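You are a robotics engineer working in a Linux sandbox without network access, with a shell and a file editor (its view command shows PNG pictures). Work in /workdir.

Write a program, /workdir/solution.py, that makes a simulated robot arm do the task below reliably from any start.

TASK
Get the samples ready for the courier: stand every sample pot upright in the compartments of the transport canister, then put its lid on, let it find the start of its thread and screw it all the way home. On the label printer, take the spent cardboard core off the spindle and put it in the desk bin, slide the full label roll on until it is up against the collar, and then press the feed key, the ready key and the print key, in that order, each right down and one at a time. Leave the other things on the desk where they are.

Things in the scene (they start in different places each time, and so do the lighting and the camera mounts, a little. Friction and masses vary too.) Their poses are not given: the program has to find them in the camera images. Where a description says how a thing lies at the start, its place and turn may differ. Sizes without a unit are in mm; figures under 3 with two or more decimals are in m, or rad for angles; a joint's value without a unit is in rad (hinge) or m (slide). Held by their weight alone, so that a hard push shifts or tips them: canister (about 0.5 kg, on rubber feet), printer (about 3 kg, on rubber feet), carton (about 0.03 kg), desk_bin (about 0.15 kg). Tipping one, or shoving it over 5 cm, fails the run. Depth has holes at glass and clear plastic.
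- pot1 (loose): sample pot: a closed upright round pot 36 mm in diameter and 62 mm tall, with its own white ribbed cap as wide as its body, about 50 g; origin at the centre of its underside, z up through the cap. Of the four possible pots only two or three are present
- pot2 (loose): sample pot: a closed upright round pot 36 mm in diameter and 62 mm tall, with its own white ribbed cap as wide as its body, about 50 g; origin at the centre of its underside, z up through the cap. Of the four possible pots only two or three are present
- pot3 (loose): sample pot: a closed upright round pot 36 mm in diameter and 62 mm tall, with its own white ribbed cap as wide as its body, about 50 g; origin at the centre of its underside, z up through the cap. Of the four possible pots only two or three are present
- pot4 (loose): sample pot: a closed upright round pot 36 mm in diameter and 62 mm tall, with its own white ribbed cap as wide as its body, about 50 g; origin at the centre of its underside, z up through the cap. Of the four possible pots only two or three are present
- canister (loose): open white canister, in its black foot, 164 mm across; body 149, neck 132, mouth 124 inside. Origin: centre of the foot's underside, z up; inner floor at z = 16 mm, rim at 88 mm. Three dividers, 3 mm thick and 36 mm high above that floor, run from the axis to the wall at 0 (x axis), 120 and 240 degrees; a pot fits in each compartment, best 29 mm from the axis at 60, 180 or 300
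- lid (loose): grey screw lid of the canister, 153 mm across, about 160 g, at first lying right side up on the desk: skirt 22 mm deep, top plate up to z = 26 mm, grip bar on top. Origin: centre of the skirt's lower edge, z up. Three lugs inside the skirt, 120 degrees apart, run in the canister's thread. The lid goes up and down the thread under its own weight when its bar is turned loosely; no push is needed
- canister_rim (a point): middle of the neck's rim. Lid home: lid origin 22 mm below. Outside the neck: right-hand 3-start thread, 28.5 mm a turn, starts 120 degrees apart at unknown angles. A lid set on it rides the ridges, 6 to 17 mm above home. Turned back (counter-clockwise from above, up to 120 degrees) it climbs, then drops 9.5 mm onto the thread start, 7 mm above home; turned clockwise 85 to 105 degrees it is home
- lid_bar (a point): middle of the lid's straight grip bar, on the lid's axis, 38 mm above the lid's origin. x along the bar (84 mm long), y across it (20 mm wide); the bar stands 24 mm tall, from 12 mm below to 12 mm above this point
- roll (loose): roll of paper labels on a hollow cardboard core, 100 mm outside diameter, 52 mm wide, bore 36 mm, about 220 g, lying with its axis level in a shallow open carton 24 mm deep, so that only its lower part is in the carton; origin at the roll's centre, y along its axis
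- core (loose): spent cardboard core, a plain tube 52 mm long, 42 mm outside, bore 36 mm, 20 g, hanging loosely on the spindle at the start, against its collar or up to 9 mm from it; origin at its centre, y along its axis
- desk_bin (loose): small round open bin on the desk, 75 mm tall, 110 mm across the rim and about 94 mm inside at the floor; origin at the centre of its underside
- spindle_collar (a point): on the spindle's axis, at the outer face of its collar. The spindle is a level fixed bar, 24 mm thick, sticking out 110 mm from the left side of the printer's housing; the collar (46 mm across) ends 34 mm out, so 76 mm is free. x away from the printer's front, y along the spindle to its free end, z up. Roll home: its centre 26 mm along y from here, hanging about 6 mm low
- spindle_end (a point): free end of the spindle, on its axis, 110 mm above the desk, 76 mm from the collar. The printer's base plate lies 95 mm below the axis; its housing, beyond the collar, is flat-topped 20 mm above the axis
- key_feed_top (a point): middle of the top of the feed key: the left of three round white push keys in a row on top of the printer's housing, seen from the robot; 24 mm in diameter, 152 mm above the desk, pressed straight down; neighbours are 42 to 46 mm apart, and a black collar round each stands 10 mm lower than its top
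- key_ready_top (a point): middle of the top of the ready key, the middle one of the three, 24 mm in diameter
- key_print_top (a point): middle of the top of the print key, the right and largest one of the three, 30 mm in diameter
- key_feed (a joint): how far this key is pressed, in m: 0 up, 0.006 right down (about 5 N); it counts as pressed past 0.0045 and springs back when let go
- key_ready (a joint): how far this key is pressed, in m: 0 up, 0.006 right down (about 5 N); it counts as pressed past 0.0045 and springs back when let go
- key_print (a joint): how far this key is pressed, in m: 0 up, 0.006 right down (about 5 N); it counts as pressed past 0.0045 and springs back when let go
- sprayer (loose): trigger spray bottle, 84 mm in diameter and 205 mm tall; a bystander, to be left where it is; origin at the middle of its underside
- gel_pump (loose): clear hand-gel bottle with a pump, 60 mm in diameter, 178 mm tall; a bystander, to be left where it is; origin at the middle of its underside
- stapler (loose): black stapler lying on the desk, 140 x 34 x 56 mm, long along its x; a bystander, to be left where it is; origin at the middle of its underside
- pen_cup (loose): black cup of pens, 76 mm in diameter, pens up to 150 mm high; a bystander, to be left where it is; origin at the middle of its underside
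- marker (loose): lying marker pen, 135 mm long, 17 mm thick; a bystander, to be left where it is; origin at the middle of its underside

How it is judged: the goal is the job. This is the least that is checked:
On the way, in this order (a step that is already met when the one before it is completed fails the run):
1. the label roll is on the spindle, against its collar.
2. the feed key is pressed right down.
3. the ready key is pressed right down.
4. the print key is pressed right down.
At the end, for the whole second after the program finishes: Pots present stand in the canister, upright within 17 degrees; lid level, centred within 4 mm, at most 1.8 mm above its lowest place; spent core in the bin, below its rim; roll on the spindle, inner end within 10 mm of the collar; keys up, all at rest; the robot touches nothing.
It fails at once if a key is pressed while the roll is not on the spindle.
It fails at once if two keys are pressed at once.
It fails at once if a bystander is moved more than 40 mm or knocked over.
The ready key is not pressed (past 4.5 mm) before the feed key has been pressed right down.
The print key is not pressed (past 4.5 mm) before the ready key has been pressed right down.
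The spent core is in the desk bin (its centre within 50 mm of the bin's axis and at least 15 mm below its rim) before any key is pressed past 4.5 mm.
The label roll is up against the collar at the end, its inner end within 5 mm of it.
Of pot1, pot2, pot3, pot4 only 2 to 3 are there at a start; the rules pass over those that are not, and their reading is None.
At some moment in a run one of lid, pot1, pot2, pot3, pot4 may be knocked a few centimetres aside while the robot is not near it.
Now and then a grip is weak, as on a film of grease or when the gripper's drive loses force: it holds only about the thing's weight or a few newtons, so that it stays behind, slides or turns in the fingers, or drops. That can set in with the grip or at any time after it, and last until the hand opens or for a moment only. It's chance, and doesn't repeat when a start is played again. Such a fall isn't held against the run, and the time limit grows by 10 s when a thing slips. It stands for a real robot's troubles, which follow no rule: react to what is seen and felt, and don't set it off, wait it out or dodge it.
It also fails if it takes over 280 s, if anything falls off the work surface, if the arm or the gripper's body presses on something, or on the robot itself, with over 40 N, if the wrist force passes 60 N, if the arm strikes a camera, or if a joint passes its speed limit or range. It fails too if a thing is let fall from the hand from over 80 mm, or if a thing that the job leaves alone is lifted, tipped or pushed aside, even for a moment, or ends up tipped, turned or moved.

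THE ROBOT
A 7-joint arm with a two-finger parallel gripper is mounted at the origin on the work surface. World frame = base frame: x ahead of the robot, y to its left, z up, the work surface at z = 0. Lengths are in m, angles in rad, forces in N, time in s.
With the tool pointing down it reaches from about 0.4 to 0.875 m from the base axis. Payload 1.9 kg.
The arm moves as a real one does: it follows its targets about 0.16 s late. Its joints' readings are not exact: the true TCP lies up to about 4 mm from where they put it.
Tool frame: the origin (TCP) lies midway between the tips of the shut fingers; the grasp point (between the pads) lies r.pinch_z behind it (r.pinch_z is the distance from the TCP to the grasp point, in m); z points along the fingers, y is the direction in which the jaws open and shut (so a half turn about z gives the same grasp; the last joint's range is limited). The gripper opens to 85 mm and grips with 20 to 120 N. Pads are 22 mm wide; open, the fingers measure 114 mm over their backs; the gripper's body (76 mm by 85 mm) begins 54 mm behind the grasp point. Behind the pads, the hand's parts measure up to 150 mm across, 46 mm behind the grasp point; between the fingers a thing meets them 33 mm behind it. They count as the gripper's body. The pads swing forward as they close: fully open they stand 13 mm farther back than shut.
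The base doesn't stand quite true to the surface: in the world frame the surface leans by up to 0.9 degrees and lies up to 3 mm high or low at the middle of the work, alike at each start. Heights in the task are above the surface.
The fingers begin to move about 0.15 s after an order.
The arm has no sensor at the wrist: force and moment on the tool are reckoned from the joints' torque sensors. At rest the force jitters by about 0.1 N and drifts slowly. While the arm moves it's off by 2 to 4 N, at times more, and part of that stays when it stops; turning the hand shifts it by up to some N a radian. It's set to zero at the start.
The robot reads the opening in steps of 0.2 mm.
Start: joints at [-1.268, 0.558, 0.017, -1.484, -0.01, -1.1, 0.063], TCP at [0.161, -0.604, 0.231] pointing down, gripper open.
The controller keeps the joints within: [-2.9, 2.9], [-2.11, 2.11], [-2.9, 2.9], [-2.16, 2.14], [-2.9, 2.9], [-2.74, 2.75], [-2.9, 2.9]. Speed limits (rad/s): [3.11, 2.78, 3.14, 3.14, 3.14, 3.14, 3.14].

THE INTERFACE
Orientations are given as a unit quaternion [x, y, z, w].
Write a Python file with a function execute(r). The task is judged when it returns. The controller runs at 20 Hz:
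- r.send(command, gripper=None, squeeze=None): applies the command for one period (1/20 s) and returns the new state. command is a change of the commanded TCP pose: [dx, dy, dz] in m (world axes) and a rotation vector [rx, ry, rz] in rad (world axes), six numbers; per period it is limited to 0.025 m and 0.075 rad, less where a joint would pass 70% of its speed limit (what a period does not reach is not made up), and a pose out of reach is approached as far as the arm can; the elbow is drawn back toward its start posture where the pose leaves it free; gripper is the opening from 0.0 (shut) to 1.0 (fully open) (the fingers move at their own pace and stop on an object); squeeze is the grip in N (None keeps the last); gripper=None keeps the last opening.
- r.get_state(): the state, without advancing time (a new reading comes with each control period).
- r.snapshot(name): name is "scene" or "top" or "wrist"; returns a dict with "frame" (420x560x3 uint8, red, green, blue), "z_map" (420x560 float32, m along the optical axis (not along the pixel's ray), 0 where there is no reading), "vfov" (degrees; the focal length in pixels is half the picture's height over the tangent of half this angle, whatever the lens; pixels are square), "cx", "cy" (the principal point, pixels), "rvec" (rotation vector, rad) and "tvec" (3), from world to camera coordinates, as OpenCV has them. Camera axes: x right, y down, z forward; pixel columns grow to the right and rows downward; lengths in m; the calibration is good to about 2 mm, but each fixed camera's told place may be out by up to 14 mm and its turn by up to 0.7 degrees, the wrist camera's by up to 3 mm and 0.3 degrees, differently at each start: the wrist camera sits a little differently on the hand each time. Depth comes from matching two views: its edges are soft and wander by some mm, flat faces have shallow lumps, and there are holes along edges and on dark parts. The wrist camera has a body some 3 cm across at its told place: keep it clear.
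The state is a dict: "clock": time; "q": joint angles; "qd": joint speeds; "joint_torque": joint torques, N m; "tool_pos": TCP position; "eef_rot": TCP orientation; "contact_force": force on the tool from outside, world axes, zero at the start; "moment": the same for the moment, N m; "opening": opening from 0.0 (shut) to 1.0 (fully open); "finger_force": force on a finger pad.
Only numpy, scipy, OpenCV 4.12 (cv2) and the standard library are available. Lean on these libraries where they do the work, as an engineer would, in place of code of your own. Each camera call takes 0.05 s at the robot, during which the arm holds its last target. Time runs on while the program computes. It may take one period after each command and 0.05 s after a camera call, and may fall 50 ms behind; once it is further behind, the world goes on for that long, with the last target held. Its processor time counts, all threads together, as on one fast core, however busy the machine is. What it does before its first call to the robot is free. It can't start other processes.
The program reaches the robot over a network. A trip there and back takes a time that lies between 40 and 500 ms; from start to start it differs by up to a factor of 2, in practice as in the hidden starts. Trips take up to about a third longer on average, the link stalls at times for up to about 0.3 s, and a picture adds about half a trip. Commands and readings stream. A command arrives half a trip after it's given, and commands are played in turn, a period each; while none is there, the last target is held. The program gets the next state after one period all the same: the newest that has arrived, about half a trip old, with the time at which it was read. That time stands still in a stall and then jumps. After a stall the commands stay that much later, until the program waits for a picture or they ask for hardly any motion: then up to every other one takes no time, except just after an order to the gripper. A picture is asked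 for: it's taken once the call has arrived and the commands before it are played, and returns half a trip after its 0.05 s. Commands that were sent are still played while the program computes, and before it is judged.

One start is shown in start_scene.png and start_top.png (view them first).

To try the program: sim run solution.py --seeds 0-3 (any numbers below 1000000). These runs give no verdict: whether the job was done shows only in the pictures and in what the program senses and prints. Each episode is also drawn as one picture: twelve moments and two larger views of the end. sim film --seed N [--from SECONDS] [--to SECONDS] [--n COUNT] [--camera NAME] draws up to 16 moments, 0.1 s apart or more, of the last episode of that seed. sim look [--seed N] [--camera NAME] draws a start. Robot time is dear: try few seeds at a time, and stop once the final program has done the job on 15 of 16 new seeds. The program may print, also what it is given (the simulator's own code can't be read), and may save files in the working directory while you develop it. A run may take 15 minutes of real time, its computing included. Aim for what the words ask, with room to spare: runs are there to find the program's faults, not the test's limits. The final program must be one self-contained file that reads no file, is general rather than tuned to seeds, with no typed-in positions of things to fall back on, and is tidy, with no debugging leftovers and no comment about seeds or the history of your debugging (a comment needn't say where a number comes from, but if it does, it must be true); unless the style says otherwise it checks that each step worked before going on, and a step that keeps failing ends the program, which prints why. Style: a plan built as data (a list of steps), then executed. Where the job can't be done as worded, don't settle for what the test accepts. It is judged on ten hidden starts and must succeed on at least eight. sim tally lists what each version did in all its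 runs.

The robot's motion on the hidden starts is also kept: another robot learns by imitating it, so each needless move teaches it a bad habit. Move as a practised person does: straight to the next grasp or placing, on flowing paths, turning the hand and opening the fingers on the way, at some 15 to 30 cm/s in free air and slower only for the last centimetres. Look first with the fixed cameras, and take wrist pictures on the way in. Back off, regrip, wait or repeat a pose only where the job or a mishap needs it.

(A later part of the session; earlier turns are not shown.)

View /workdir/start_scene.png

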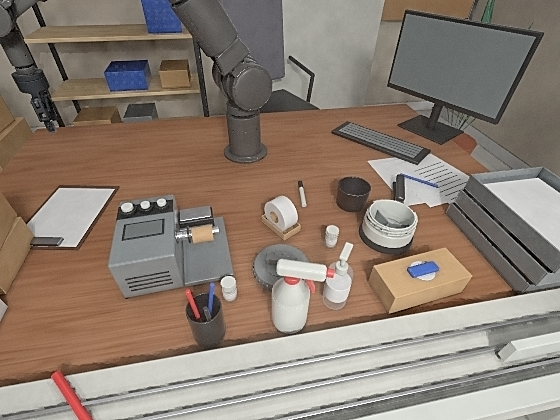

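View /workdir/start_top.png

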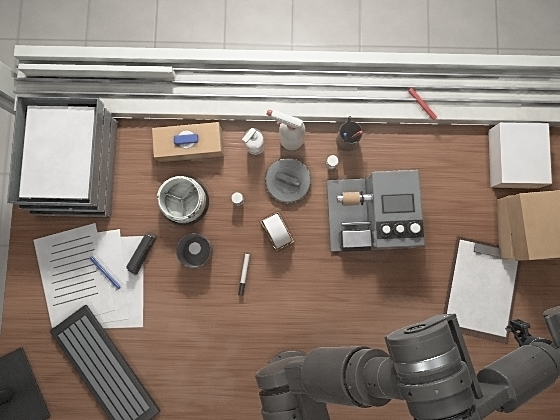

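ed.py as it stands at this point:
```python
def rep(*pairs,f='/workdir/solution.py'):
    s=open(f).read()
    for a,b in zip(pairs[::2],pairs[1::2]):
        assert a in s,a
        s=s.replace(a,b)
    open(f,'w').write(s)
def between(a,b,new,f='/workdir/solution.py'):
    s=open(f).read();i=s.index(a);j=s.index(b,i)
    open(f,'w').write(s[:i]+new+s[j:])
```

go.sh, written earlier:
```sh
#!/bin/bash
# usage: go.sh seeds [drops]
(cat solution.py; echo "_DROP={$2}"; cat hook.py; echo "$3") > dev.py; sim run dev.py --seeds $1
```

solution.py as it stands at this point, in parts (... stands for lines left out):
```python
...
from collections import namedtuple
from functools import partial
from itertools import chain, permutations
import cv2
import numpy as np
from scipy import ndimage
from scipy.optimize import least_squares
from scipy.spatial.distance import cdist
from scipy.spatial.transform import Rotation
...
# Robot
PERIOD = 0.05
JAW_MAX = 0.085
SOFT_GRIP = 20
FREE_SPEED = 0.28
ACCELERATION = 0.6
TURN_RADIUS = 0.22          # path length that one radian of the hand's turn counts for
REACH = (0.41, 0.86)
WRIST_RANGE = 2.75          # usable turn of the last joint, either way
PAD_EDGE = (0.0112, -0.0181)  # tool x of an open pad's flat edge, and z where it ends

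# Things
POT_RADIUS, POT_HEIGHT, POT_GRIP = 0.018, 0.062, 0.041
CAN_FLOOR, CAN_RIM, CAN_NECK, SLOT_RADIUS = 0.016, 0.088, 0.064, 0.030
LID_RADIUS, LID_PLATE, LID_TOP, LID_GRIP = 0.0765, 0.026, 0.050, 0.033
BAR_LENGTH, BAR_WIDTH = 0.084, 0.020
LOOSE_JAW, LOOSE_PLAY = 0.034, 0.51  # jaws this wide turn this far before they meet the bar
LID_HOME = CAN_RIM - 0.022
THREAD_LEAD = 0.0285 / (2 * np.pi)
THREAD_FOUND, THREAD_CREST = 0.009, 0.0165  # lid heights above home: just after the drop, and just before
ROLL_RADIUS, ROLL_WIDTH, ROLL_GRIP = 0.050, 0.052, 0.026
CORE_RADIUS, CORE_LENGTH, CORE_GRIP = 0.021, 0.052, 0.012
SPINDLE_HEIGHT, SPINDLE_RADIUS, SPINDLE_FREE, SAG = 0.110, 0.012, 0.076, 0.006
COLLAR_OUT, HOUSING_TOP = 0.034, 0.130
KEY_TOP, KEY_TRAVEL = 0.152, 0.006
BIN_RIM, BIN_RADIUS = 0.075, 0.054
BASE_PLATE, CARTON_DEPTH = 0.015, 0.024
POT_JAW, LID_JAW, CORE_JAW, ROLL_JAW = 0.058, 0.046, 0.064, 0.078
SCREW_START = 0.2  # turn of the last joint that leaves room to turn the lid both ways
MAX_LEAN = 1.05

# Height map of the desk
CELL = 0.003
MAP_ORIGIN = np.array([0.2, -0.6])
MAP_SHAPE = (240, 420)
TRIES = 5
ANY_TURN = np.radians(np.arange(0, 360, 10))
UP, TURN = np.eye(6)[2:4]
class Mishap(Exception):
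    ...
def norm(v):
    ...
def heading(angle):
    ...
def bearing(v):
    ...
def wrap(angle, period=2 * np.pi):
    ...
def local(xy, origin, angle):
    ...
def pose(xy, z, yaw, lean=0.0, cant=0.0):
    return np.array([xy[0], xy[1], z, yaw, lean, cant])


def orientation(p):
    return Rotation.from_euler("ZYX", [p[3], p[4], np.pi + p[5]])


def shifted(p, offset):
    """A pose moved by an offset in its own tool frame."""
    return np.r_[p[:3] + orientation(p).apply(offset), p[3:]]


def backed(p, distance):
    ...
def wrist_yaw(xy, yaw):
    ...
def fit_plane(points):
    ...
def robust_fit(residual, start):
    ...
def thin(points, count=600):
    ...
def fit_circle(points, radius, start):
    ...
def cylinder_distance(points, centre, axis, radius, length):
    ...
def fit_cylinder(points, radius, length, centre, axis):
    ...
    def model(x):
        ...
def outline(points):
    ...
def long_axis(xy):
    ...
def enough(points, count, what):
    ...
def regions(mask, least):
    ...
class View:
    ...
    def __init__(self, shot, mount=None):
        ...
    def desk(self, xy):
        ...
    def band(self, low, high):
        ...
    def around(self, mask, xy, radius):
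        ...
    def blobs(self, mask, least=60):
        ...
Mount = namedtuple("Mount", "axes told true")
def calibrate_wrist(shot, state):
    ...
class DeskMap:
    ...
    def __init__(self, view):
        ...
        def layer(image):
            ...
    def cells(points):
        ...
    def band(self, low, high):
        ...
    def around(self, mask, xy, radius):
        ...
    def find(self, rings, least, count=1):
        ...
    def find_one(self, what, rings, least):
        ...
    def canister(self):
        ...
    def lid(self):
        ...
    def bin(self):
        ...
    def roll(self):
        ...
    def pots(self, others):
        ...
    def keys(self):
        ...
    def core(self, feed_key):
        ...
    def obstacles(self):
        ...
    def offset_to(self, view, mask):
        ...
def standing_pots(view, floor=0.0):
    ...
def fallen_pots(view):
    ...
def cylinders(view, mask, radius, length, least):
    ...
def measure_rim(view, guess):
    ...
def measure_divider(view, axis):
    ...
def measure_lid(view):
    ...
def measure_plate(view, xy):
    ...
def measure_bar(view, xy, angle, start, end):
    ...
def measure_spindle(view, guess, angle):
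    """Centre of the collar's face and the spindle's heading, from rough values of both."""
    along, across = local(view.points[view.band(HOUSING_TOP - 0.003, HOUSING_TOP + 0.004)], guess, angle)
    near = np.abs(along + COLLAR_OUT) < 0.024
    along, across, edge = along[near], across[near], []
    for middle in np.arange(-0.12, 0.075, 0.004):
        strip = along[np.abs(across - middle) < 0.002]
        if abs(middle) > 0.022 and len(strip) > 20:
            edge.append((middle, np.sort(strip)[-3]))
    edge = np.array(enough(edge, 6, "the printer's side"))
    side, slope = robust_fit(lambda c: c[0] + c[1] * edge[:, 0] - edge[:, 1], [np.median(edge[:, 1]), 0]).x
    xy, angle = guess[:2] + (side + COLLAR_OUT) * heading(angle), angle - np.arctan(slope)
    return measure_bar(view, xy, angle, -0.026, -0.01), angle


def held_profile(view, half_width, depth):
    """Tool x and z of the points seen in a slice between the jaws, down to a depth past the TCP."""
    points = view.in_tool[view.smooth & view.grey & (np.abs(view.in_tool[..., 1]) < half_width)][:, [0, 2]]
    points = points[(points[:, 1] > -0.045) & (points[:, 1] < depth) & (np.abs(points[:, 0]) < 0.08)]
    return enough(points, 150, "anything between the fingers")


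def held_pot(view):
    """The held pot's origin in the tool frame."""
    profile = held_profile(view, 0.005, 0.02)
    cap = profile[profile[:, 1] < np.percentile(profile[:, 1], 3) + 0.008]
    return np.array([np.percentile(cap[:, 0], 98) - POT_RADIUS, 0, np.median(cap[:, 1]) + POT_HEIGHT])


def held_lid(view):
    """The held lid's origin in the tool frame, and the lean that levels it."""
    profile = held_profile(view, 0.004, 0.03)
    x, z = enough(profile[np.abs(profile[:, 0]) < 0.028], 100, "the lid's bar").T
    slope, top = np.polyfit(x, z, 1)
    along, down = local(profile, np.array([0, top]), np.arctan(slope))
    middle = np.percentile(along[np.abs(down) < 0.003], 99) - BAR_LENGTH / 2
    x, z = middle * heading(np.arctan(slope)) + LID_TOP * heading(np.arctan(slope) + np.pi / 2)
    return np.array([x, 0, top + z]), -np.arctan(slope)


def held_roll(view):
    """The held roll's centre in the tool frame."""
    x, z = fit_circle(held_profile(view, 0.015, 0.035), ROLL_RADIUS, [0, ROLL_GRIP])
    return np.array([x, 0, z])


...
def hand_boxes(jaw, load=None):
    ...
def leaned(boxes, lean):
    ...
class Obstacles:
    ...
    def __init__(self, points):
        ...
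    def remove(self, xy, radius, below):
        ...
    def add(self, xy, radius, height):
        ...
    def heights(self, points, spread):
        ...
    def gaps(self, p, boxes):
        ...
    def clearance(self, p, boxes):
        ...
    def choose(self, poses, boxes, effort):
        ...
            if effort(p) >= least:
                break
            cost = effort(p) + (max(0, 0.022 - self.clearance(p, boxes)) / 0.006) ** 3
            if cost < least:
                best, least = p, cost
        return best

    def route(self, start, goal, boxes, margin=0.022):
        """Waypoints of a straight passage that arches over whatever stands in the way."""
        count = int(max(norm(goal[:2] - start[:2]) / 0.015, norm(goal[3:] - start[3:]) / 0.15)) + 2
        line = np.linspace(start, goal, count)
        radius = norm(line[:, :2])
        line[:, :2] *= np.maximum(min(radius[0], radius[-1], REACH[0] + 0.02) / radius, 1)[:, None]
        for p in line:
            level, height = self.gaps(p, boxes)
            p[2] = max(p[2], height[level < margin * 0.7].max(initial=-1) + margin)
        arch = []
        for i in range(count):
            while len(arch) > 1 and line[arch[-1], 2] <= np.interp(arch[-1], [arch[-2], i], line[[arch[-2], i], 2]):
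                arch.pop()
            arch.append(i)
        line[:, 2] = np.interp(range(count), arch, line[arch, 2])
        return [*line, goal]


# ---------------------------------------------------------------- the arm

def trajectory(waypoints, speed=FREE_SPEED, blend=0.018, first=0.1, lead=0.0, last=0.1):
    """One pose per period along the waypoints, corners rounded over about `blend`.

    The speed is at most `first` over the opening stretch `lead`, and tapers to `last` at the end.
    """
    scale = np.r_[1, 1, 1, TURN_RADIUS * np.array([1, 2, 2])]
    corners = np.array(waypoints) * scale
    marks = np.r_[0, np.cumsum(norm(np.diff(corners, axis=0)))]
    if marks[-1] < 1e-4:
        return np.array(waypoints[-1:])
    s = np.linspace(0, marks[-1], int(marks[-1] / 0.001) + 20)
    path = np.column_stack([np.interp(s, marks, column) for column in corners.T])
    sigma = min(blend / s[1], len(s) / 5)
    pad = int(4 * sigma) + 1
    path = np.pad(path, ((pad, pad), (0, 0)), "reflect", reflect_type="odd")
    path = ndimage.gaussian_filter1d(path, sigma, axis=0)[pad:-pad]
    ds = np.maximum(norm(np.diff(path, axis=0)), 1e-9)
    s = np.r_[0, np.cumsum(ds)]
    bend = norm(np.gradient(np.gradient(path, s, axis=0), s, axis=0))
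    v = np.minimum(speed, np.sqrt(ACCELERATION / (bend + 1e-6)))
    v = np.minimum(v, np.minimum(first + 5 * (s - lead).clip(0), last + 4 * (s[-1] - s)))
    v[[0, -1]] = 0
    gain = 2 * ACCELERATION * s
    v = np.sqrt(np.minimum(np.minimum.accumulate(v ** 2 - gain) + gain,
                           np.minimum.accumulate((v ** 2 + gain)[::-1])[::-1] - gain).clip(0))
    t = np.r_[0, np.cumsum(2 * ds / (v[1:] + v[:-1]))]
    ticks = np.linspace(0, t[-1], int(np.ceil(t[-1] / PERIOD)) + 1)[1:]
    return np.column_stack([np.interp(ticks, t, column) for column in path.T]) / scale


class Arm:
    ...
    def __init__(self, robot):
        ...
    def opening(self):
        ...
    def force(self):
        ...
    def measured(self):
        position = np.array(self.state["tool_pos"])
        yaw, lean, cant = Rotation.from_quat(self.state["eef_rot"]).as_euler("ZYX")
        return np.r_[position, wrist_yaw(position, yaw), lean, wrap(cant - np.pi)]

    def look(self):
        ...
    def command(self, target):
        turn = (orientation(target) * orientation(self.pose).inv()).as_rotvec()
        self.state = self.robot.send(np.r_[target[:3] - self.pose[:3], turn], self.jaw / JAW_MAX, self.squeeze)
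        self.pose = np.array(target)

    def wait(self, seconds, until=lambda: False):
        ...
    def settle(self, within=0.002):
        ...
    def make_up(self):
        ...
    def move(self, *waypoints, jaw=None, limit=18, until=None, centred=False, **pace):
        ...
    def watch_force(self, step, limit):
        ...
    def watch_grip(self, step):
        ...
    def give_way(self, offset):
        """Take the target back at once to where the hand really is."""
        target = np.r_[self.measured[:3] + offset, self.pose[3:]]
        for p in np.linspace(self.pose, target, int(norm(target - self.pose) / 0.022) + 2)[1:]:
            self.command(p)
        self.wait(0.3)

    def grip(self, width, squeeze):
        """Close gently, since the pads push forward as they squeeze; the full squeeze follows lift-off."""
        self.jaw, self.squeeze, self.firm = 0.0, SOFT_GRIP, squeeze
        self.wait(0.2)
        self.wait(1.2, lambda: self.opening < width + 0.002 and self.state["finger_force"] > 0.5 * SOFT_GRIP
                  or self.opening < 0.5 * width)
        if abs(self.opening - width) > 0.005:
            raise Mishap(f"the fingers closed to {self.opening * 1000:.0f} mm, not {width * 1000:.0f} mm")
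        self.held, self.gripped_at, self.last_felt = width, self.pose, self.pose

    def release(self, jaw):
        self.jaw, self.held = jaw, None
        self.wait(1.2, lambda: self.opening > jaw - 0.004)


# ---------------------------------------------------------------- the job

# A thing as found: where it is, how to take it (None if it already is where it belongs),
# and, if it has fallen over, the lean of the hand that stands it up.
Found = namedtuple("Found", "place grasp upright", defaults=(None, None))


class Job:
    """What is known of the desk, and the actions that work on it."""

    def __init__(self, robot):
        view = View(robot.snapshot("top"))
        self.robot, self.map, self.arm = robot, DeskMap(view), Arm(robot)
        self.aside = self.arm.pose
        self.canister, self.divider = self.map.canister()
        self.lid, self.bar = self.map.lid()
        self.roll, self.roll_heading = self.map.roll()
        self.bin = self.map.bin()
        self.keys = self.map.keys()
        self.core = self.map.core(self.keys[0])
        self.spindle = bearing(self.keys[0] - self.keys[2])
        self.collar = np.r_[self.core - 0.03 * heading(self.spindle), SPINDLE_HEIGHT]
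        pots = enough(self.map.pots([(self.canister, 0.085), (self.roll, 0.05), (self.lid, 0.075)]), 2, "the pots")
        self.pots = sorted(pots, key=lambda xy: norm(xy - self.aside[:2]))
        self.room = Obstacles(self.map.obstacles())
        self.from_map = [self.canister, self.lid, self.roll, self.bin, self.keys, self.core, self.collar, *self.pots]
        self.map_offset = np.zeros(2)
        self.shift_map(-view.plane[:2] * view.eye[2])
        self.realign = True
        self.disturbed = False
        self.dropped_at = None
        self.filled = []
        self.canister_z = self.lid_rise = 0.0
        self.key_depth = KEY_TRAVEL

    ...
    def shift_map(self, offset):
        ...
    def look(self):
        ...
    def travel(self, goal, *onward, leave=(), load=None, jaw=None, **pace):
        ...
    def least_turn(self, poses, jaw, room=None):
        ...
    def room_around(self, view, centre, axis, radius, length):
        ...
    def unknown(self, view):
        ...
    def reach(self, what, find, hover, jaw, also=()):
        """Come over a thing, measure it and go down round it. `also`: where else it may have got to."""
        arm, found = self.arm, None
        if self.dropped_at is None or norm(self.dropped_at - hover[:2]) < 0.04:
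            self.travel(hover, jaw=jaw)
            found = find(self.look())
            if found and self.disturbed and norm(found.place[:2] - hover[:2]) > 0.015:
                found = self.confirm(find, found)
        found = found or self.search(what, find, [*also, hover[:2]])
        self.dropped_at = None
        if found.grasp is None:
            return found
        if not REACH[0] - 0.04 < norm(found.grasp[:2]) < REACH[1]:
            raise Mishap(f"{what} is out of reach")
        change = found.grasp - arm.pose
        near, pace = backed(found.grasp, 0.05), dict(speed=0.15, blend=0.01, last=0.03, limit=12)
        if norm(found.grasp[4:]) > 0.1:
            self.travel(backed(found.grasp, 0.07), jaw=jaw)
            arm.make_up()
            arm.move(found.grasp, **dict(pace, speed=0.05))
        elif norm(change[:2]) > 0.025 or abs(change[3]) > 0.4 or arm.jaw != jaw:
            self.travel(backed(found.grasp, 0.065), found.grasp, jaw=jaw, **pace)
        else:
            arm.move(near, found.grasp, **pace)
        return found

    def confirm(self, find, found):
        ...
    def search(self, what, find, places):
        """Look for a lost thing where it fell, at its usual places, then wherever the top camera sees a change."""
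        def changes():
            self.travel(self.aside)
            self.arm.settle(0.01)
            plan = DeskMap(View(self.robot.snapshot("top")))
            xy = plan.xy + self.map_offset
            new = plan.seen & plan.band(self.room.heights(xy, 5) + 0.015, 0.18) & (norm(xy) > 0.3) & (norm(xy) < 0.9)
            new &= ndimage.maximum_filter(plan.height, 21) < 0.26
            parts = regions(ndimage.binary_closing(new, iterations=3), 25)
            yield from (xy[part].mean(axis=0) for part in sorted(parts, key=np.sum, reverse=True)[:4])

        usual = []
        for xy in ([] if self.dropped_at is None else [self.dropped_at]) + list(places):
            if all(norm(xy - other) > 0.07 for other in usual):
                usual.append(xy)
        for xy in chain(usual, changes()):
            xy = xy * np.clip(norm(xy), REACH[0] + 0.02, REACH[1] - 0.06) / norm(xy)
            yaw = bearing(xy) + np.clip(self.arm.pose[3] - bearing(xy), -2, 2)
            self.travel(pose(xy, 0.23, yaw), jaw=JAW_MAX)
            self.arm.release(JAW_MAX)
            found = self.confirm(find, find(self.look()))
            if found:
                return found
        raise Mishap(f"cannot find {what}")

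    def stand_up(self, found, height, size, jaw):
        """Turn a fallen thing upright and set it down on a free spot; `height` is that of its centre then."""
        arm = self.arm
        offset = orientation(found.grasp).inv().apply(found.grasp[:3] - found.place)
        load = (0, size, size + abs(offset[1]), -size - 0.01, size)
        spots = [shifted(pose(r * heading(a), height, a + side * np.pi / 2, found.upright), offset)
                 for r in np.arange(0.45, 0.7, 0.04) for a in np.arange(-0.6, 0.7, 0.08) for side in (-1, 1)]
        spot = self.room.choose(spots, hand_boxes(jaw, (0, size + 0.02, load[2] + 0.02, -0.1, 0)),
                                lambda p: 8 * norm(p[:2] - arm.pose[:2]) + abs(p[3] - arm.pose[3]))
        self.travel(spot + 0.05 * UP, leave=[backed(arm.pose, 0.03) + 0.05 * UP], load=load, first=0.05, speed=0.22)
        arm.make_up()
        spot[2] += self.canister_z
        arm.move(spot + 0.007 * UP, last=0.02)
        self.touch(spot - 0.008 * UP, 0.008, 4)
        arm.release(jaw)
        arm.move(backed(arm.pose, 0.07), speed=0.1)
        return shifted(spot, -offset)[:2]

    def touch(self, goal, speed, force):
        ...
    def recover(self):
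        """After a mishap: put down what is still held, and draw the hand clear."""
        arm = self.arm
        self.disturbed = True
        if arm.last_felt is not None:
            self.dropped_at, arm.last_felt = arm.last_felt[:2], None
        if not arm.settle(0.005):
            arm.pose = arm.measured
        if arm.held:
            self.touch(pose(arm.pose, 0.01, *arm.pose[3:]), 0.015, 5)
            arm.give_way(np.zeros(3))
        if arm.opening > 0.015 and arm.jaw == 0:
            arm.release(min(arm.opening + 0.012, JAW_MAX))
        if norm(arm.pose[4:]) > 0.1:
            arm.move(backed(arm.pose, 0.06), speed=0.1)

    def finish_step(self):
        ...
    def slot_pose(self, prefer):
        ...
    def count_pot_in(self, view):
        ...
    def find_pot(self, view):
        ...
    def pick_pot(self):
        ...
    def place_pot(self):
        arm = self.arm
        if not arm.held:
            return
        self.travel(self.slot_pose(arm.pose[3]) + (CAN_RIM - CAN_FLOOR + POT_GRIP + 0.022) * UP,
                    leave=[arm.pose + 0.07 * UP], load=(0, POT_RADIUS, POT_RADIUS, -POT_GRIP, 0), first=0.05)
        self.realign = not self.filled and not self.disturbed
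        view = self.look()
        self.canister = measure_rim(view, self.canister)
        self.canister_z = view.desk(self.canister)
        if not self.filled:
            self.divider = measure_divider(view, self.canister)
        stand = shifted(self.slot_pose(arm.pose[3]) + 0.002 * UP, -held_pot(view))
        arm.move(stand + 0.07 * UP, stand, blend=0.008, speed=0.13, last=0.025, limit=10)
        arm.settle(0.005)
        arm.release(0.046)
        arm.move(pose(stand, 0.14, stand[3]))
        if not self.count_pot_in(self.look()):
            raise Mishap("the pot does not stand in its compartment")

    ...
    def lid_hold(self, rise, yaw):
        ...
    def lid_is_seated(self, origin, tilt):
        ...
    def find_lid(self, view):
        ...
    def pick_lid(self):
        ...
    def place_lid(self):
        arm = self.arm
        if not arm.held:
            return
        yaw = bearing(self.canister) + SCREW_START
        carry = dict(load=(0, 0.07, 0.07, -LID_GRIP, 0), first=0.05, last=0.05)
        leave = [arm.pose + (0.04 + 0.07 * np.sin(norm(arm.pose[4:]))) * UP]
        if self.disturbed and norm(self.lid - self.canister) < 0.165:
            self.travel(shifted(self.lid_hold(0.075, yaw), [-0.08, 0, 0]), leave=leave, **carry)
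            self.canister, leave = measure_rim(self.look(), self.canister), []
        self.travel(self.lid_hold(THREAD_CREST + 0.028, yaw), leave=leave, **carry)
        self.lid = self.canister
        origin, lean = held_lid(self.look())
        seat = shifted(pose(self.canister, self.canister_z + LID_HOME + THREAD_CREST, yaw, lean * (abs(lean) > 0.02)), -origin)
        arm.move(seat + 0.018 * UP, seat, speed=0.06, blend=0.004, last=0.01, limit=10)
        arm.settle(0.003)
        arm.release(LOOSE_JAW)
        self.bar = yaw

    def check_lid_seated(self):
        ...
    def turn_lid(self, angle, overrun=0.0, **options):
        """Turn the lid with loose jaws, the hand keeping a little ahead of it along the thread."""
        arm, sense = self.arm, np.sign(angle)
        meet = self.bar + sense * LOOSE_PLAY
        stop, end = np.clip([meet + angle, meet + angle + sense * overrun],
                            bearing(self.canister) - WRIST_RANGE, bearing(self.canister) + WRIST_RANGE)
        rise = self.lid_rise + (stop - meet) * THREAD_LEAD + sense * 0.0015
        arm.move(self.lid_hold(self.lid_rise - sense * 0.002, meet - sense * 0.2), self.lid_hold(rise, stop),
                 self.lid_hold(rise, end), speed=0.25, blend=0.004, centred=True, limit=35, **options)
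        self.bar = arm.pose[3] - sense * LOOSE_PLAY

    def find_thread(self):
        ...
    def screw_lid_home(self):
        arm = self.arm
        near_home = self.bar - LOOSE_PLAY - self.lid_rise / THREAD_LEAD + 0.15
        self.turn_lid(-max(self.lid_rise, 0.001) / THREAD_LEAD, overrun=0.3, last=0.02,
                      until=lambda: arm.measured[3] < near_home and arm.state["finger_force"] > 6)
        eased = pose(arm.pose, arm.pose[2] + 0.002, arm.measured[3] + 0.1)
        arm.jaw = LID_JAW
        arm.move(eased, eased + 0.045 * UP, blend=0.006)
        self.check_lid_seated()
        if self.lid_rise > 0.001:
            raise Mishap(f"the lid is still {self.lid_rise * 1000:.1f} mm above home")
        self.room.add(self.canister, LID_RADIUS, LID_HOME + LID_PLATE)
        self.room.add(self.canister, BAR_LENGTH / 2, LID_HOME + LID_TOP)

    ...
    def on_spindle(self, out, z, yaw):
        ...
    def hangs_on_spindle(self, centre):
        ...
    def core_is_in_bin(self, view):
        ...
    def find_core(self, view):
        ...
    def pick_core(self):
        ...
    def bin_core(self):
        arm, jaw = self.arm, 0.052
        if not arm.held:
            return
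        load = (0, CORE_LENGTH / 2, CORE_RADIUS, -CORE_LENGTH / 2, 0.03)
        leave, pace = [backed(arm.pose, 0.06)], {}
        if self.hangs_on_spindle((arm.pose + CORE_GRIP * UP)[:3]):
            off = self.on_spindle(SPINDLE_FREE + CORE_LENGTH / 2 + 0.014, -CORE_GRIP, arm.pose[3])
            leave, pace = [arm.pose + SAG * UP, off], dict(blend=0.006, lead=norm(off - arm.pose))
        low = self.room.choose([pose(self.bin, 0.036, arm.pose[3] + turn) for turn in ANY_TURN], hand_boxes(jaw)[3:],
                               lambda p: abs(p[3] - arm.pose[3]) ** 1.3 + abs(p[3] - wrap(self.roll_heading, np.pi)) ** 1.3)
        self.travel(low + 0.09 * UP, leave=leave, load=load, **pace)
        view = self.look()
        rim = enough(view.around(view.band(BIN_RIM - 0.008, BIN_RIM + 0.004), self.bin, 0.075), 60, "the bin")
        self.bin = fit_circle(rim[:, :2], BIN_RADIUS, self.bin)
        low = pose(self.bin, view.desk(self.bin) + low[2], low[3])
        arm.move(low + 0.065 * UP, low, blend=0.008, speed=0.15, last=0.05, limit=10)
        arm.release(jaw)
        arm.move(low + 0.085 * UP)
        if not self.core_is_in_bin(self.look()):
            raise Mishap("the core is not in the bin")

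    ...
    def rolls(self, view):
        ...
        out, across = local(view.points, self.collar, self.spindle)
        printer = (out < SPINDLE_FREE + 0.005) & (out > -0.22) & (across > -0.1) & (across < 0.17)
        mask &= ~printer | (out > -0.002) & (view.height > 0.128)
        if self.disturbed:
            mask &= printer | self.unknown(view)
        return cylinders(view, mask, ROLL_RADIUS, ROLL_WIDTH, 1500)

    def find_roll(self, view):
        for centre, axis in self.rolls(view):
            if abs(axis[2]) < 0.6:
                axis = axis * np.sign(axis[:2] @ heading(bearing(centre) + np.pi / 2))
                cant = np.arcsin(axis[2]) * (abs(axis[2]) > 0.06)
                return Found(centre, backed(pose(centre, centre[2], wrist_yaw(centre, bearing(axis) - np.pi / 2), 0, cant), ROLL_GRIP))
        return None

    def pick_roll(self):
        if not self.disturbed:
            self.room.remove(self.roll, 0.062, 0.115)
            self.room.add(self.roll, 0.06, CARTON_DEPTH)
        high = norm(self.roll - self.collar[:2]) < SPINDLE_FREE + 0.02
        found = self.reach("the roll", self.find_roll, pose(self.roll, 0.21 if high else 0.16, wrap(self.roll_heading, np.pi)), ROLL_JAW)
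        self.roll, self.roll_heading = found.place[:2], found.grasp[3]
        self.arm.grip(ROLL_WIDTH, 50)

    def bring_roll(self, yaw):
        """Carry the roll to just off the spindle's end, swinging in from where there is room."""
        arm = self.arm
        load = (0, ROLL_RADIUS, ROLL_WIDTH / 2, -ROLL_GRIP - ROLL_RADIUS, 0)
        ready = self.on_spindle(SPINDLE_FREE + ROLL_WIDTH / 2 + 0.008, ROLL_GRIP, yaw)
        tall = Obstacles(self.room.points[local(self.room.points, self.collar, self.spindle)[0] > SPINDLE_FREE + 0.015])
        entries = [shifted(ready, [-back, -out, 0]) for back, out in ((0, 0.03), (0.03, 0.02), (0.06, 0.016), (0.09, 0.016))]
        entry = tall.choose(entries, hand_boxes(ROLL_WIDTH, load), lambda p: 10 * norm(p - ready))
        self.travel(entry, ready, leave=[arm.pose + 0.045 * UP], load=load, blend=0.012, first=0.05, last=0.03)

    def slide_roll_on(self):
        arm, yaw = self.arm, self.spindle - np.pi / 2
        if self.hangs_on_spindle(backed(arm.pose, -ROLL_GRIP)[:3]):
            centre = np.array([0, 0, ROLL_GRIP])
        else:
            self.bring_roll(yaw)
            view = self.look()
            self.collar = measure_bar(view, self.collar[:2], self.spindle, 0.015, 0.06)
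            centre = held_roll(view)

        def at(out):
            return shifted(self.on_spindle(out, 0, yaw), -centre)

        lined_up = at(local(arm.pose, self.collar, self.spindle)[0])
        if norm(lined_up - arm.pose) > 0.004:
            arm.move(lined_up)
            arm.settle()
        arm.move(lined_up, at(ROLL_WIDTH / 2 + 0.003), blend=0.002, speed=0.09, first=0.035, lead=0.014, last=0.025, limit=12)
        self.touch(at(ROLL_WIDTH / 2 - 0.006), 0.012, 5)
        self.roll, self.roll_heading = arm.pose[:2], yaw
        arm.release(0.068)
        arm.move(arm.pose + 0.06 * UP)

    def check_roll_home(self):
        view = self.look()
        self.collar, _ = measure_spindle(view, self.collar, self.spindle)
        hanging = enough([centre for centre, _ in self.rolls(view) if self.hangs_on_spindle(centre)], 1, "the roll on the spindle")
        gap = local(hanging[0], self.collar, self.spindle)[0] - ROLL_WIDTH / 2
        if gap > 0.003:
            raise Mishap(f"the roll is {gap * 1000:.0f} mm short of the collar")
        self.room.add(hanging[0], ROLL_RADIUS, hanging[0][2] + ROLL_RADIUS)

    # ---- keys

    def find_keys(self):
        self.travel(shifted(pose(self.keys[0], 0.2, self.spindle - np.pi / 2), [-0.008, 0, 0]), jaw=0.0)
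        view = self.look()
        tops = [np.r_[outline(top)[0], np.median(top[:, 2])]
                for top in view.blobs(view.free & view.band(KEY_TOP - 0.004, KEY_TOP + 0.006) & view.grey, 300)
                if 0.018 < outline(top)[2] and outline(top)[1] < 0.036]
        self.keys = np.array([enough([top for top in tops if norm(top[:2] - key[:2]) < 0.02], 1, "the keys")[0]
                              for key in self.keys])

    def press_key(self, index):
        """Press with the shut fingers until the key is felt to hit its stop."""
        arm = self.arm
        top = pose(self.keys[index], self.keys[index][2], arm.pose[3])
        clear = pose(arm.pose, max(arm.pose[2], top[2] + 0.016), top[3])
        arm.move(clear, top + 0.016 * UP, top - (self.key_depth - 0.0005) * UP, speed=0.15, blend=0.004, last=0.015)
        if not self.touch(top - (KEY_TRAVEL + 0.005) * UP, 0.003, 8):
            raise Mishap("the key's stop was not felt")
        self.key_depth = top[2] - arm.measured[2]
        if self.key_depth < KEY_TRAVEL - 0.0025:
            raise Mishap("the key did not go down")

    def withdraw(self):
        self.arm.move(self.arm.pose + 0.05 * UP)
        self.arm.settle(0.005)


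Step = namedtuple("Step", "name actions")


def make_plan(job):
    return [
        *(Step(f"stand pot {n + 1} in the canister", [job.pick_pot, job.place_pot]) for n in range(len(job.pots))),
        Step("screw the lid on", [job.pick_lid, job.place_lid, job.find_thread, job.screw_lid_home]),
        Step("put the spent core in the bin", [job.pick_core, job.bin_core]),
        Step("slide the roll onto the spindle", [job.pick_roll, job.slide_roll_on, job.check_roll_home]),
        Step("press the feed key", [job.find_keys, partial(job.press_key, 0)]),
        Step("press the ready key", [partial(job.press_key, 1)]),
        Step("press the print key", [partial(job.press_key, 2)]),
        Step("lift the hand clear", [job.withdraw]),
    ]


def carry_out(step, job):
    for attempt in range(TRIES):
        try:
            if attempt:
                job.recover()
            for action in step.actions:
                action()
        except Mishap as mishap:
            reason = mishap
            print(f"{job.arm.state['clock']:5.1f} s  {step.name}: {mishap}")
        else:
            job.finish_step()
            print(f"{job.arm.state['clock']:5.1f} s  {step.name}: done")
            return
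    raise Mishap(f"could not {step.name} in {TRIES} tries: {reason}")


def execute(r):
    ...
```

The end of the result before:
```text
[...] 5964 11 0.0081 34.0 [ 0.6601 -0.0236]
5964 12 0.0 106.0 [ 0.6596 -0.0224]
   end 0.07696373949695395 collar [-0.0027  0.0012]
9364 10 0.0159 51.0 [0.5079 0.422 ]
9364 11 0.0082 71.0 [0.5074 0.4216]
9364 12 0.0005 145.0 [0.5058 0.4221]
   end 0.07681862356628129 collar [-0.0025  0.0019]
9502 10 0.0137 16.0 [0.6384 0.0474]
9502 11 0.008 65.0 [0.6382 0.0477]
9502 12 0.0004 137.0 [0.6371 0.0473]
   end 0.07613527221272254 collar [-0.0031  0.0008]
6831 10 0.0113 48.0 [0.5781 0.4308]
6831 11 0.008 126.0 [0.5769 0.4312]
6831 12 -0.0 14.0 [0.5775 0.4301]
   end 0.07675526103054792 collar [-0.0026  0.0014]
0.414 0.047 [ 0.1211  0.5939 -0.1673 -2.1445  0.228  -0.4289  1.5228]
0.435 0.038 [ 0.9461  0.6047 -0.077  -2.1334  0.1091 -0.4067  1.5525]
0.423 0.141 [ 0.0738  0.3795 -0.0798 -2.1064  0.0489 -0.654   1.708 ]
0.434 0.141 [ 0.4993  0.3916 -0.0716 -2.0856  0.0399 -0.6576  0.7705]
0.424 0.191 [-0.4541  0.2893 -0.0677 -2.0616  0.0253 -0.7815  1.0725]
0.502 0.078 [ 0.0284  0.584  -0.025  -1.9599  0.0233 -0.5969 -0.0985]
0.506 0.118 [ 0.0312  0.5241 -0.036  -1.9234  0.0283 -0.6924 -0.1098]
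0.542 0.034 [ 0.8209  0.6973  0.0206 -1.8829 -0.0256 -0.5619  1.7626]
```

```bash
cd /workdir; python3 - <<'E'
from ed import *
rep("edge.append((middle, np.sort(strip)[-3]))","edge.append((middle, np.sort(strip)[-3] + SOFT_EDGE))",
"# Things\n","SOFT_EDGE = 0.001  # depth pictures show an edge this far inside its true place\n\n# Things\n",
"def shifted(p, offset):",'''def inward_tilt(xy):
    """Close to the base the elbow cannot fold further, so there the tool points slightly inward."""
    return Rotation.from_rotvec(max(REACH[0] - norm(xy[:2]), 0) / HAND_LENGTH * np.r_[heading(bearing(xy) + np.pi / 2), 0])


def shifted(p, offset):''',
"REACH = (0.41, 0.86)","REACH = (0.425, 0.86)\nHAND_LENGTH = 0.32  # from the wrist's centre to the TCP",
'Rotation.from_quat(self.state["eef_rot"]).as_euler("ZYX")','(inward_tilt(position).inv() * Rotation.from_quat(self.state["eef_rot"])).as_euler("ZYX")',
"        turn = (orientation(target) * orientation(self.pose).inv()).as_rotvec()\n",
"        old, new = (inward_tilt(p) * orientation(p) for p in (self.pose, target))\n        turn = (new * old.inv()).as_rotvec()\n",
"REACH[0] - 0.04 < norm","REACH[0] - 0.12 < norm",
"np.clip(norm(xy), REACH[0] + 0.02,","np.clip(norm(xy), REACH[0],",
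"lead=0.0, last=0.1):","lead=0.0, last=0.1, taper=4):","last + 4 * (s[-1] - s)","last + taper * (s[-1] - s)",
"self.lid_hold(self.lid_rise - sense * 0.002, meet - sense * 0.2)","self.lid_hold(self.lid_rise + 0.001, meet - sense * 0.2)",
"overrun=0.3, last=0.02,","overrun=0.35, last=0.03, taper=1.5,",
"THREAD_LEAD + 0.15\n","THREAD_LEAD\n","near_home","home",
"        stand = shifted(self.slot_pose(arm.pose[3]) + 0.002 * UP, -held_pot(view))\n",
"        slot, (origin, lean) = self.slot_pose(arm.pose[3]), held_pot(view)\n        stand = shifted(pose(slot, slot[2] + 0.002, slot[3], lean), -origin)\n",
"lean * (abs(lean) > 0.02)","lean",
"    return np.array([x, 0, top + z]), -np.arctan(slope)","    return np.array([x, 0, top + z]), -np.arctan(slope) * (abs(slope) > 0.02)",
"POT_GRIP = 0.018, 0.062, 0.041","POT_GRIP = 0.018, 0.062, 0.040",
)
between("def held_pot(view):","def held_lid",'''def held_pot(view):
    """The held pot's origin in the tool frame, and the lean that stands it upright."""
    points = between_jaws(view, 0.012, 0.045)
    top = np.percentile(points[:, 2], 10)
    centre, down, _ = fit_cylinder(points, POT_RADIUS, POT_HEIGHT, np.array([0, 0, top + POT_HEIGHT / 2]), UP[:3])
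    return (centre + down * POT_HEIGHT / 2) * [1, 0, 1], np.clip(np.arcsin(down[0]), -0.35, 0.35) * (abs(down[0]) > 0.05)


''')
between("def held_profile","def held_pot",'''def between_jaws(view, half_width, depth):
    """Tool-frame points seen in a slice between the jaws, down to a depth past the TCP."""
    points = view.in_tool[view.smooth & view.grey & (np.abs(view.in_tool[..., 1]) < half_width)]
    points = points[(points[:, 2] > -0.045) & (points[:, 2] < depth) & (np.abs(points[:, 0]) < 0.08)]
    return enough(points, 150, "anything between the fingers")


''')
rep("held_profile(view, 0.004, 0.03)","between_jaws(view, 0.004, 0.03)[:, ::2]","held_profile(view, 0.015, 0.035)","between_jaws(view, 0.015, 0.035)[:, ::2]")
between("    def route(self","# ---------------------------------------------------------------- the arm",'''    def arch(self, line, boxes, margin=0.022):
        """The lowest arch over a row of poses that clears everything beneath it."""
        line = line.copy()
        for p in line:
            level, height = self.gaps(p, boxes)
            p[2] = max(p[2], height[level < margin * 0.8].max(initial=-1) + margin)
        hull = []
        for i in range(len(line)):
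            while len(hull) > 1 and line[hull[-1], 2] <= np.interp(hull[-1], [hull[-2], i], line[[hull[-2], i], 2]):
                hull.pop()
            hull.append(i)
        line[:, 2] = np.interp(range(len(line)), hull, line[hull, 2])
        return line

    def route(self, start, goal, boxes):
        """Waypoints straight to the goal and over what is in the way, or round it if that is shorter."""
        count = int(max(norm(goal[:2] - start[:2]) / 0.015, norm(goal[3:] - start[3:]) / 0.15)) + 2
        line = np.linspace(start, goal, count)
        ways = [self.arch(line, boxes)]
        climb = ways[0][:, 2] - max(start[2], goal[2], 0.12)
        if climb.max() > 0.05 and norm(goal[:2] - start[:2]) > 0.12:
            bow = np.interp(range(count), [0, np.clip(climb.argmax() + 1, 3, count - 4), count - 1], [0, 1, 0])
            side = np.outer(bow, pose(heading(bearing(goal - start) + np.pi / 2), 0, 0))
            wider = boxes + [0, 0.01, 0.01, 0, 0]
            ways += [self.arch(line + reach * side, wider) for reach in (-0.13, -0.06, 0.06, 0.13)
                     if np.all(np.abs(norm((line + reach * side)[:, :2]) - 0.6) < 0.2)]
        way = min(ways, key=lambda way: norm(np.diff(np.vstack([start, way, goal])[:, :3], axis=0)).sum() + way[:, 2].max())
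        return [*way, goal]


''')
between("    def grip(self","    def release",'''    def grip(self, width, squeeze):
        """Close gently and ease upward, as the pads push forward when they squeeze; the full squeeze follows lift-off.

        A grip that feels weak is taken afresh.
        """
        self.jaw, self.squeeze, self.firm = 0.0, SOFT_GRIP, squeeze
        self.wait(0.1)
        self.command(backed(self.pose, 0.0015))
        for _ in range(3):
            self.jaw = 0.0
            self.wait(1.2, lambda: self.opening < width + 0.002)
            firm = self.wait(0.4, lambda: self.state["finger_force"] > 0.7 * SOFT_GRIP or self.opening < 0.5 * width)
            if abs(self.opening - width) > 0.005:
                raise Mishap(f"the fingers closed to {self.opening * 1000:.0f} mm, not {width * 1000:.0f} mm")
            if firm:
                self.held, self.gripped_at, self.last_felt = width, self.pose, self.pose
                return
            self.release(width + 0.016)
        raise Mishap("the grip stays weak")

''')
between("        if arm.held:\n            self.touch(pose","        if arm.opening > 0.015",'''        if arm.held and arm.state["finger_force"] > 0.5 and abs(arm.opening - arm.held) < 0.005:
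            if self.fallen is None:
                return
            self.touch(pose(arm.pose, 0.01, *arm.pose[3:]), 0.015, 5)
        arm.held = self.fallen = None
''')
rep('"""After a mishap: put down what is still held, and draw the hand clear."""','"""After a mishap: keep a thing that is still held the right way up, else free the hand."""',
'''        if arm.last_felt is not None:
            self.dropped_at, arm.last_felt = arm.last_felt[:2], None
''','',
"        arm.held = self.fallen = None\n","        if arm.last_felt is not None:\n            self.dropped_at = arm.last_felt[:2]\n        arm.held = arm.last_felt = None\n        self.righting = False\n",
"if self.fallen is None:","if not self.righting:",
"        self.disturbed = False\n","        self.disturbed = self.righting = False\n",
"        offset = orientation(found.grasp)","        self.righting = True\n        offset = orientation(found.grasp)",
"        return shifted(spot, -offset)[:2]","        self.righting, arm.last_felt = False, None\n        return shifted(spot, -offset)[:2]",
'''            for action in step.actions:
                action()
''','''            if step.pick and not job.arm.held:
                step.pick()
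            for action in step.actions:
                action()
''',
'Step = namedtuple("Step", "name actions")','# `pick` fetches the step\'s thing; a new try leaves it out if the thing is still in the hand.\nStep = namedtuple("Step", "name pick actions")',
"[job.pick_pot, ","job.pick_pot, [","[job.pick_lid, ","job.pick_lid, [","[job.pick_core, ","job.pick_core, [","[job.pick_roll, ","job.pick_roll, [",
'key", [','key", None, [','clear", [','clear", None, [',
"            leave, pace = [arm.pose + SAG * UP, off],","            leave, pace = [pose(arm.pose, off[2], off[3]), off],",
"        leave, pace = [backed(arm.pose, 0.06)], {}","        leave, pace = [backed(arm.pose, 0.05)], {}",
)
between("    def find_roll","    def check_roll_home",'''    def find_roll(self, view):
        for centre, axis in self.rolls(view):
            if abs(axis[2]) < 0.7:
                axis = axis * np.sign(axis[:2] @ heading(bearing(centre) + np.pi / 2))
                cant = np.arcsin(axis[2]) * (abs(axis[2]) > 0.06)
                yaw = wrist_yaw(centre, bearing(axis) - np.pi / 2)
                return Found(centre, backed(pose(centre, centre[2], yaw, 0, cant), ROLL_GRIP))
            # It lies on a flat face: take its wall, with one finger in the bore.
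            face = Rotation.align_vectors([axis * np.sign(axis[2])], [UP[:3]])[0]
            grasps = [shifted(np.r_[centre, (face * Rotation.from_euler("z", yaw)).as_euler("ZYX")],
                              [0, side * (ROLL_RADIUS + BORE_RADIUS) / 2, -0.016]) for yaw in ANY_TURN[::2] for side in (-1, 1)]
            grasps = [backed(grasp + [0, 0, 0, 0, 0.2, 0], -0.014) for grasp in grasps]
            room = self.room_around(view, centre, axis, ROLL_RADIUS, ROLL_WIDTH)
            return Found(centre, self.least_turn(grasps, WALL_JAW, room), -MAX_LEAN, WALL_JAW)
        return None

    def pick_roll(self):
        if not self.disturbed:
            self.room.remove(self.roll, 0.062, 0.115)
            self.room.add(self.roll, 0.06, CARTON_DEPTH)
        high = norm(self.roll - self.collar[:2]) < SPINDLE_FREE + 0.06
        hover = pose(self.roll, 0.21 if high else 0.16, wrap(self.roll_heading, np.pi))
        found = self.reach("the roll", self.find_roll, hover, ROLL_JAW)
        self.roll, self.roll_heading = found.place[:2], found.grasp[3]
        if found.upright is None:
            self.arm.grip(ROLL_WIDTH, 50)
        else:
            self.arm.grip(ROLL_RADIUS - BORE_RADIUS + 0.003, 80)
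            self.roll = self.stand_up(found, ROLL_RADIUS + 0.006, ROLL_RADIUS, WALL_JAW)
            self.roll_heading = self.arm.pose[3] + np.pi / 2
            self.pick_roll()

    def bring_roll(self, ready):
        """Carry the roll to just off the spindle's end, swinging in from where there is room."""
        arm = self.arm
        load = (0, ROLL_RADIUS, ROLL_WIDTH / 2, -ROLL_GRIP - ROLL_RADIUS, 0)
        beyond = local(self.room.points, self.collar, self.spindle)[0] > SPINDLE_FREE + 0.015
        entries = [shifted(ready, [-back, -out, 0]) for back, out in ((0, 0.03), (0.03, 0.02), (0.06, 0.018), (0.09, 0.018))]
        entry = Obstacles(self.room.points[beyond]).choose(entries, hand_boxes(ROLL_WIDTH, load), lambda p: 10 * norm(p - ready))
        self.travel(entry, ready, leave=[arm.pose + 0.045 * UP], load=load, blend=0.012, first=0.05, last=0.03)

    def slide_roll_on(self):
        arm, yaw = self.arm, self.spindle - np.pi / 2
        ready = self.on_spindle(SPINDLE_FREE + ROLL_WIDTH / 2 + 0.008, ROLL_GRIP, yaw)
        if self.hangs_on_spindle(backed(arm.pose, -ROLL_GRIP)[:3]):
            centre = np.array([0, 0, ROLL_GRIP])
        else:
            if norm(ready - arm.pose) > 0.025:
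                self.bring_roll(ready)
            view = self.look()
            self.collar = measure_bar(view, self.collar[:2], self.spindle, 0.015, 0.06)
            centre = held_roll(view)

        def at(out):
            return shifted(self.on_spindle(out, 0, yaw), -centre)

        lined_up = at(local(arm.pose, self.collar, self.spindle)[0])
        if norm(lined_up - arm.pose) > 0.004:
            arm.move(lined_up)
            arm.settle()
        try:
            arm.move(lined_up, at(ROLL_WIDTH / 2 + 0.002), blend=0.002, speed=0.09, first=0.035, lead=0.014, last=0.025, limit=12)
        except Mishap:
            if arm.held:
                arm.move(lined_up, speed=0.06)
            raise
        self.touch(at(ROLL_WIDTH / 2 - 0.006), 0.012, 5)
        self.roll, self.roll_heading = arm.pose[:2], yaw
        arm.release(0.068)
        arm.move(at(ROLL_WIDTH / 2) + 0.06 * UP)

''')
between("    def press_key","    def withdraw",'''    def press_key(self, index):
        """Press with the shut fingers until the key is felt to hit its stop."""
        arm = self.arm
        top = pose(self.keys[index], self.keys[index][2], arm.pose[3])

        def at_stop():
            depth, force = top[2] - arm.measured[2], arm.force[2] - self.key_rest
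            return depth > KEY_TRAVEL - 0.0008 and force > 8 or depth > KEY_TRAVEL - 0.003 and force > 15

        clear = pose(arm.pose, max(arm.pose[2], top[2] + 0.018), top[3])
        arm.move(clear, top + 0.018 * UP, top - self.key_depth * UP, speed=0.15, blend=0.004, last=0.015, limit=25)
        if not arm.move(top - (KEY_TRAVEL + 0.006) * UP, speed=0.004, limit=30, until=at_stop):
            raise Mishap("the key's stop was not felt")
        self.key_depth = top[2] - arm.measured[2] + 0.0005

''')
rep('''        view = self.look()
        tops = [''','''        view = self.look()
        self.key_rest = self.arm.rest[2]
        tops = [''',
"self.canister_z = self.lid_rise = 0.0","self.canister_z = self.lid_rise = self.key_rest = 0.0",
'''# and, if it has fallen over, the lean of the hand that stands it up.
Found = namedtuple("Found", "place grasp upright", defaults=(None, None))''','''# and, if it has fallen over, the lean of the hand that stands it up and any special opening.
Found = namedtuple("Found", "place grasp upright jaw", defaults=(None, None, None))''',
"        change = found.grasp - arm.pose\n","        change, jaw = found.grasp - arm.pose, found.jaw or jaw\n",
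"ROLL_JAW = 0.058, 0.046, 0.064, 0.078","ROLL_JAW, WALL_JAW = 0.058, 0.046, 0.064, 0.078, 0.054",
"ROLL_GRIP = 0.050, 0.052, 0.026","ROLL_GRIP, BORE_RADIUS = 0.050, 0.052, 0.026, 0.018")
E
sed -i "s/^for _n in ('held_pot'.*/for _n in (): _wrapf(_n)/" hook.py
cat > f.sh <<'E'
grep -v -E "drawn|: done$|^  printed" | sed -e 's/peaks (forces smoothed over 0.04 s; joint_speed as a share of its limit)//'
E
chmod +x f.sh; ./go.sh 4-11 "" "[_wrapf(n) for n in ('held_pot','measure_plate')]" | ./f.sh
```

```text
seed 4: ran (1.71 s, 0.06 s of it while the program computed)
  : {'wrist_N': 0.11, 'joint_speed': 0.0}
    Stopped: cannot see the canister
    rec 2362
seed 5: ran (60.54 s, 0.15 s of it while the program computed)
  : {'wrist_N': 25.08, 'joint_speed': 0.32}
          held_pot [-0.0008  0.      0.0415] 0.0
          held_pot [-0.0005  0.      0.0413] -0.0
          measure_plate 0.0108 0.0044
          measure_plate 0.0077 0.0026
          measure_plate -0.0002 0.0059
    The job is done.
    rec 4387
seed 6: stopped at 49.65 s: the force at the wrist passed 60 N (49.65 s, 0.25 s of it while the program computed)
  : {'wrist_N': 60.94, 'joint_speed': 0.36}
          held_pot [-0.0016 -0.      0.0419] 0.0
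          held_pot [ 0.0009 -0.      0.0411] -0.0
          measure_plate 0.0109 0.0008
          measure_plate 0.0078 0.0019
          measure_plate 0.0003 0.0001
    rec 6351
seed 7: ran (67.63 s, 0.2 s of it while the program computed)
  : {'wrist_N': 24.26, 'joint_speed': 0.34}
          held_pot [-0.0007  0.      0.0415] -0.0
          held_pot [-0.0006  0.      0.0411] -0.0
          held_pot [0.0002 0.     0.0411] -0.0
          measure_plate 0.0119 0.002
          measure_plate 0.0079 0.0015
          measure_plate 0.0004 0.0006
    The job is done.
    rec 7044
    weak 2 [(46.7, 3.0, 166), (46.75, 1.4, 165)]
seed 8: ran (57.56 s, 0.09 s of it while the program computed)
  : {'wrist_N': 27.16, 'joint_speed': 0.34}
          held_pot [-0.0002 -0.      0.0415] 0.0
          held_pot [-0.0007  0.      0.0407] -0.0
          measure_plate 0.0085 0.0019
          measure_plate 0.0003 0.0012
    The job is done.
    rec 3095
seed 9: ran (75.33 s, 0.1 s of it while the program computed)
  : {'wrist_N': 18.56, 'joint_speed': 0.36}
          held_pot [-0.0002  0.      0.0411] 0.0
          held_pot [0.0004 0.     0.0416] 0.0
          held_pot [0.     0.     0.0412] -0.0
          measure_plate 0.0108 0.002
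          measure_plate 0.0079 0.0004
          measure_plate 0.0001 0.0029
     60.9 s  slide the roll onto the spindle: the roll is 3 mm short of the collar
    The job is done.
    rec 6980
    weak 73 [(5.96, 9.4, 42), (6.41, 8.1, 95), (6.86, 8.1, 120), (7.31, 8.1, 130), (7.76, 8.1, 138), (8.21, 8.1, 149), (8.89, 8.1, 149), (9.34, 8.1, 100), (9.79, 8.1, 62)]
seed 10: stopped at 24.21 s: the arm or the gripper's body pressed on something with over 40 N (gripper body on sprayer_c0) (24.21 s, 0.1 s of it while the program computed)
  : {'wrist_N': 44.09, 'joint_speed': 0.33}
          held_pot [-0.0015 -0.      0.0414] 0.0
     12.9 s  stand pot 2 in the canister: it slipped out of the fingers
          held_pot [-0.001  -0.      0.0415] -0.0
    rec 6017
    weak 4 [(12.51, 3.4, 41), (12.56, 2.9, 45), (12.62, 2.0, 51), (12.67, 1.6, 58)]
seed 11: ran (62.69 s, 0.15 s of it while the program computed)
  : {'wrist_N': 27.01, 'joint_speed': 0.33}
          held_pot [-0.0013  0.      0.0412] 0.0
          held_pot [0.0006 0.     0.0413] 0.0
          held_pot [0.0007 0.     0.0406] -0.0
          measure_plate 0.0165 0.0022
          measure_plate 0.008 0.0001
          measure_plate 0.0005 0.0012
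    The job is done.
    rec 4096
8 run
```

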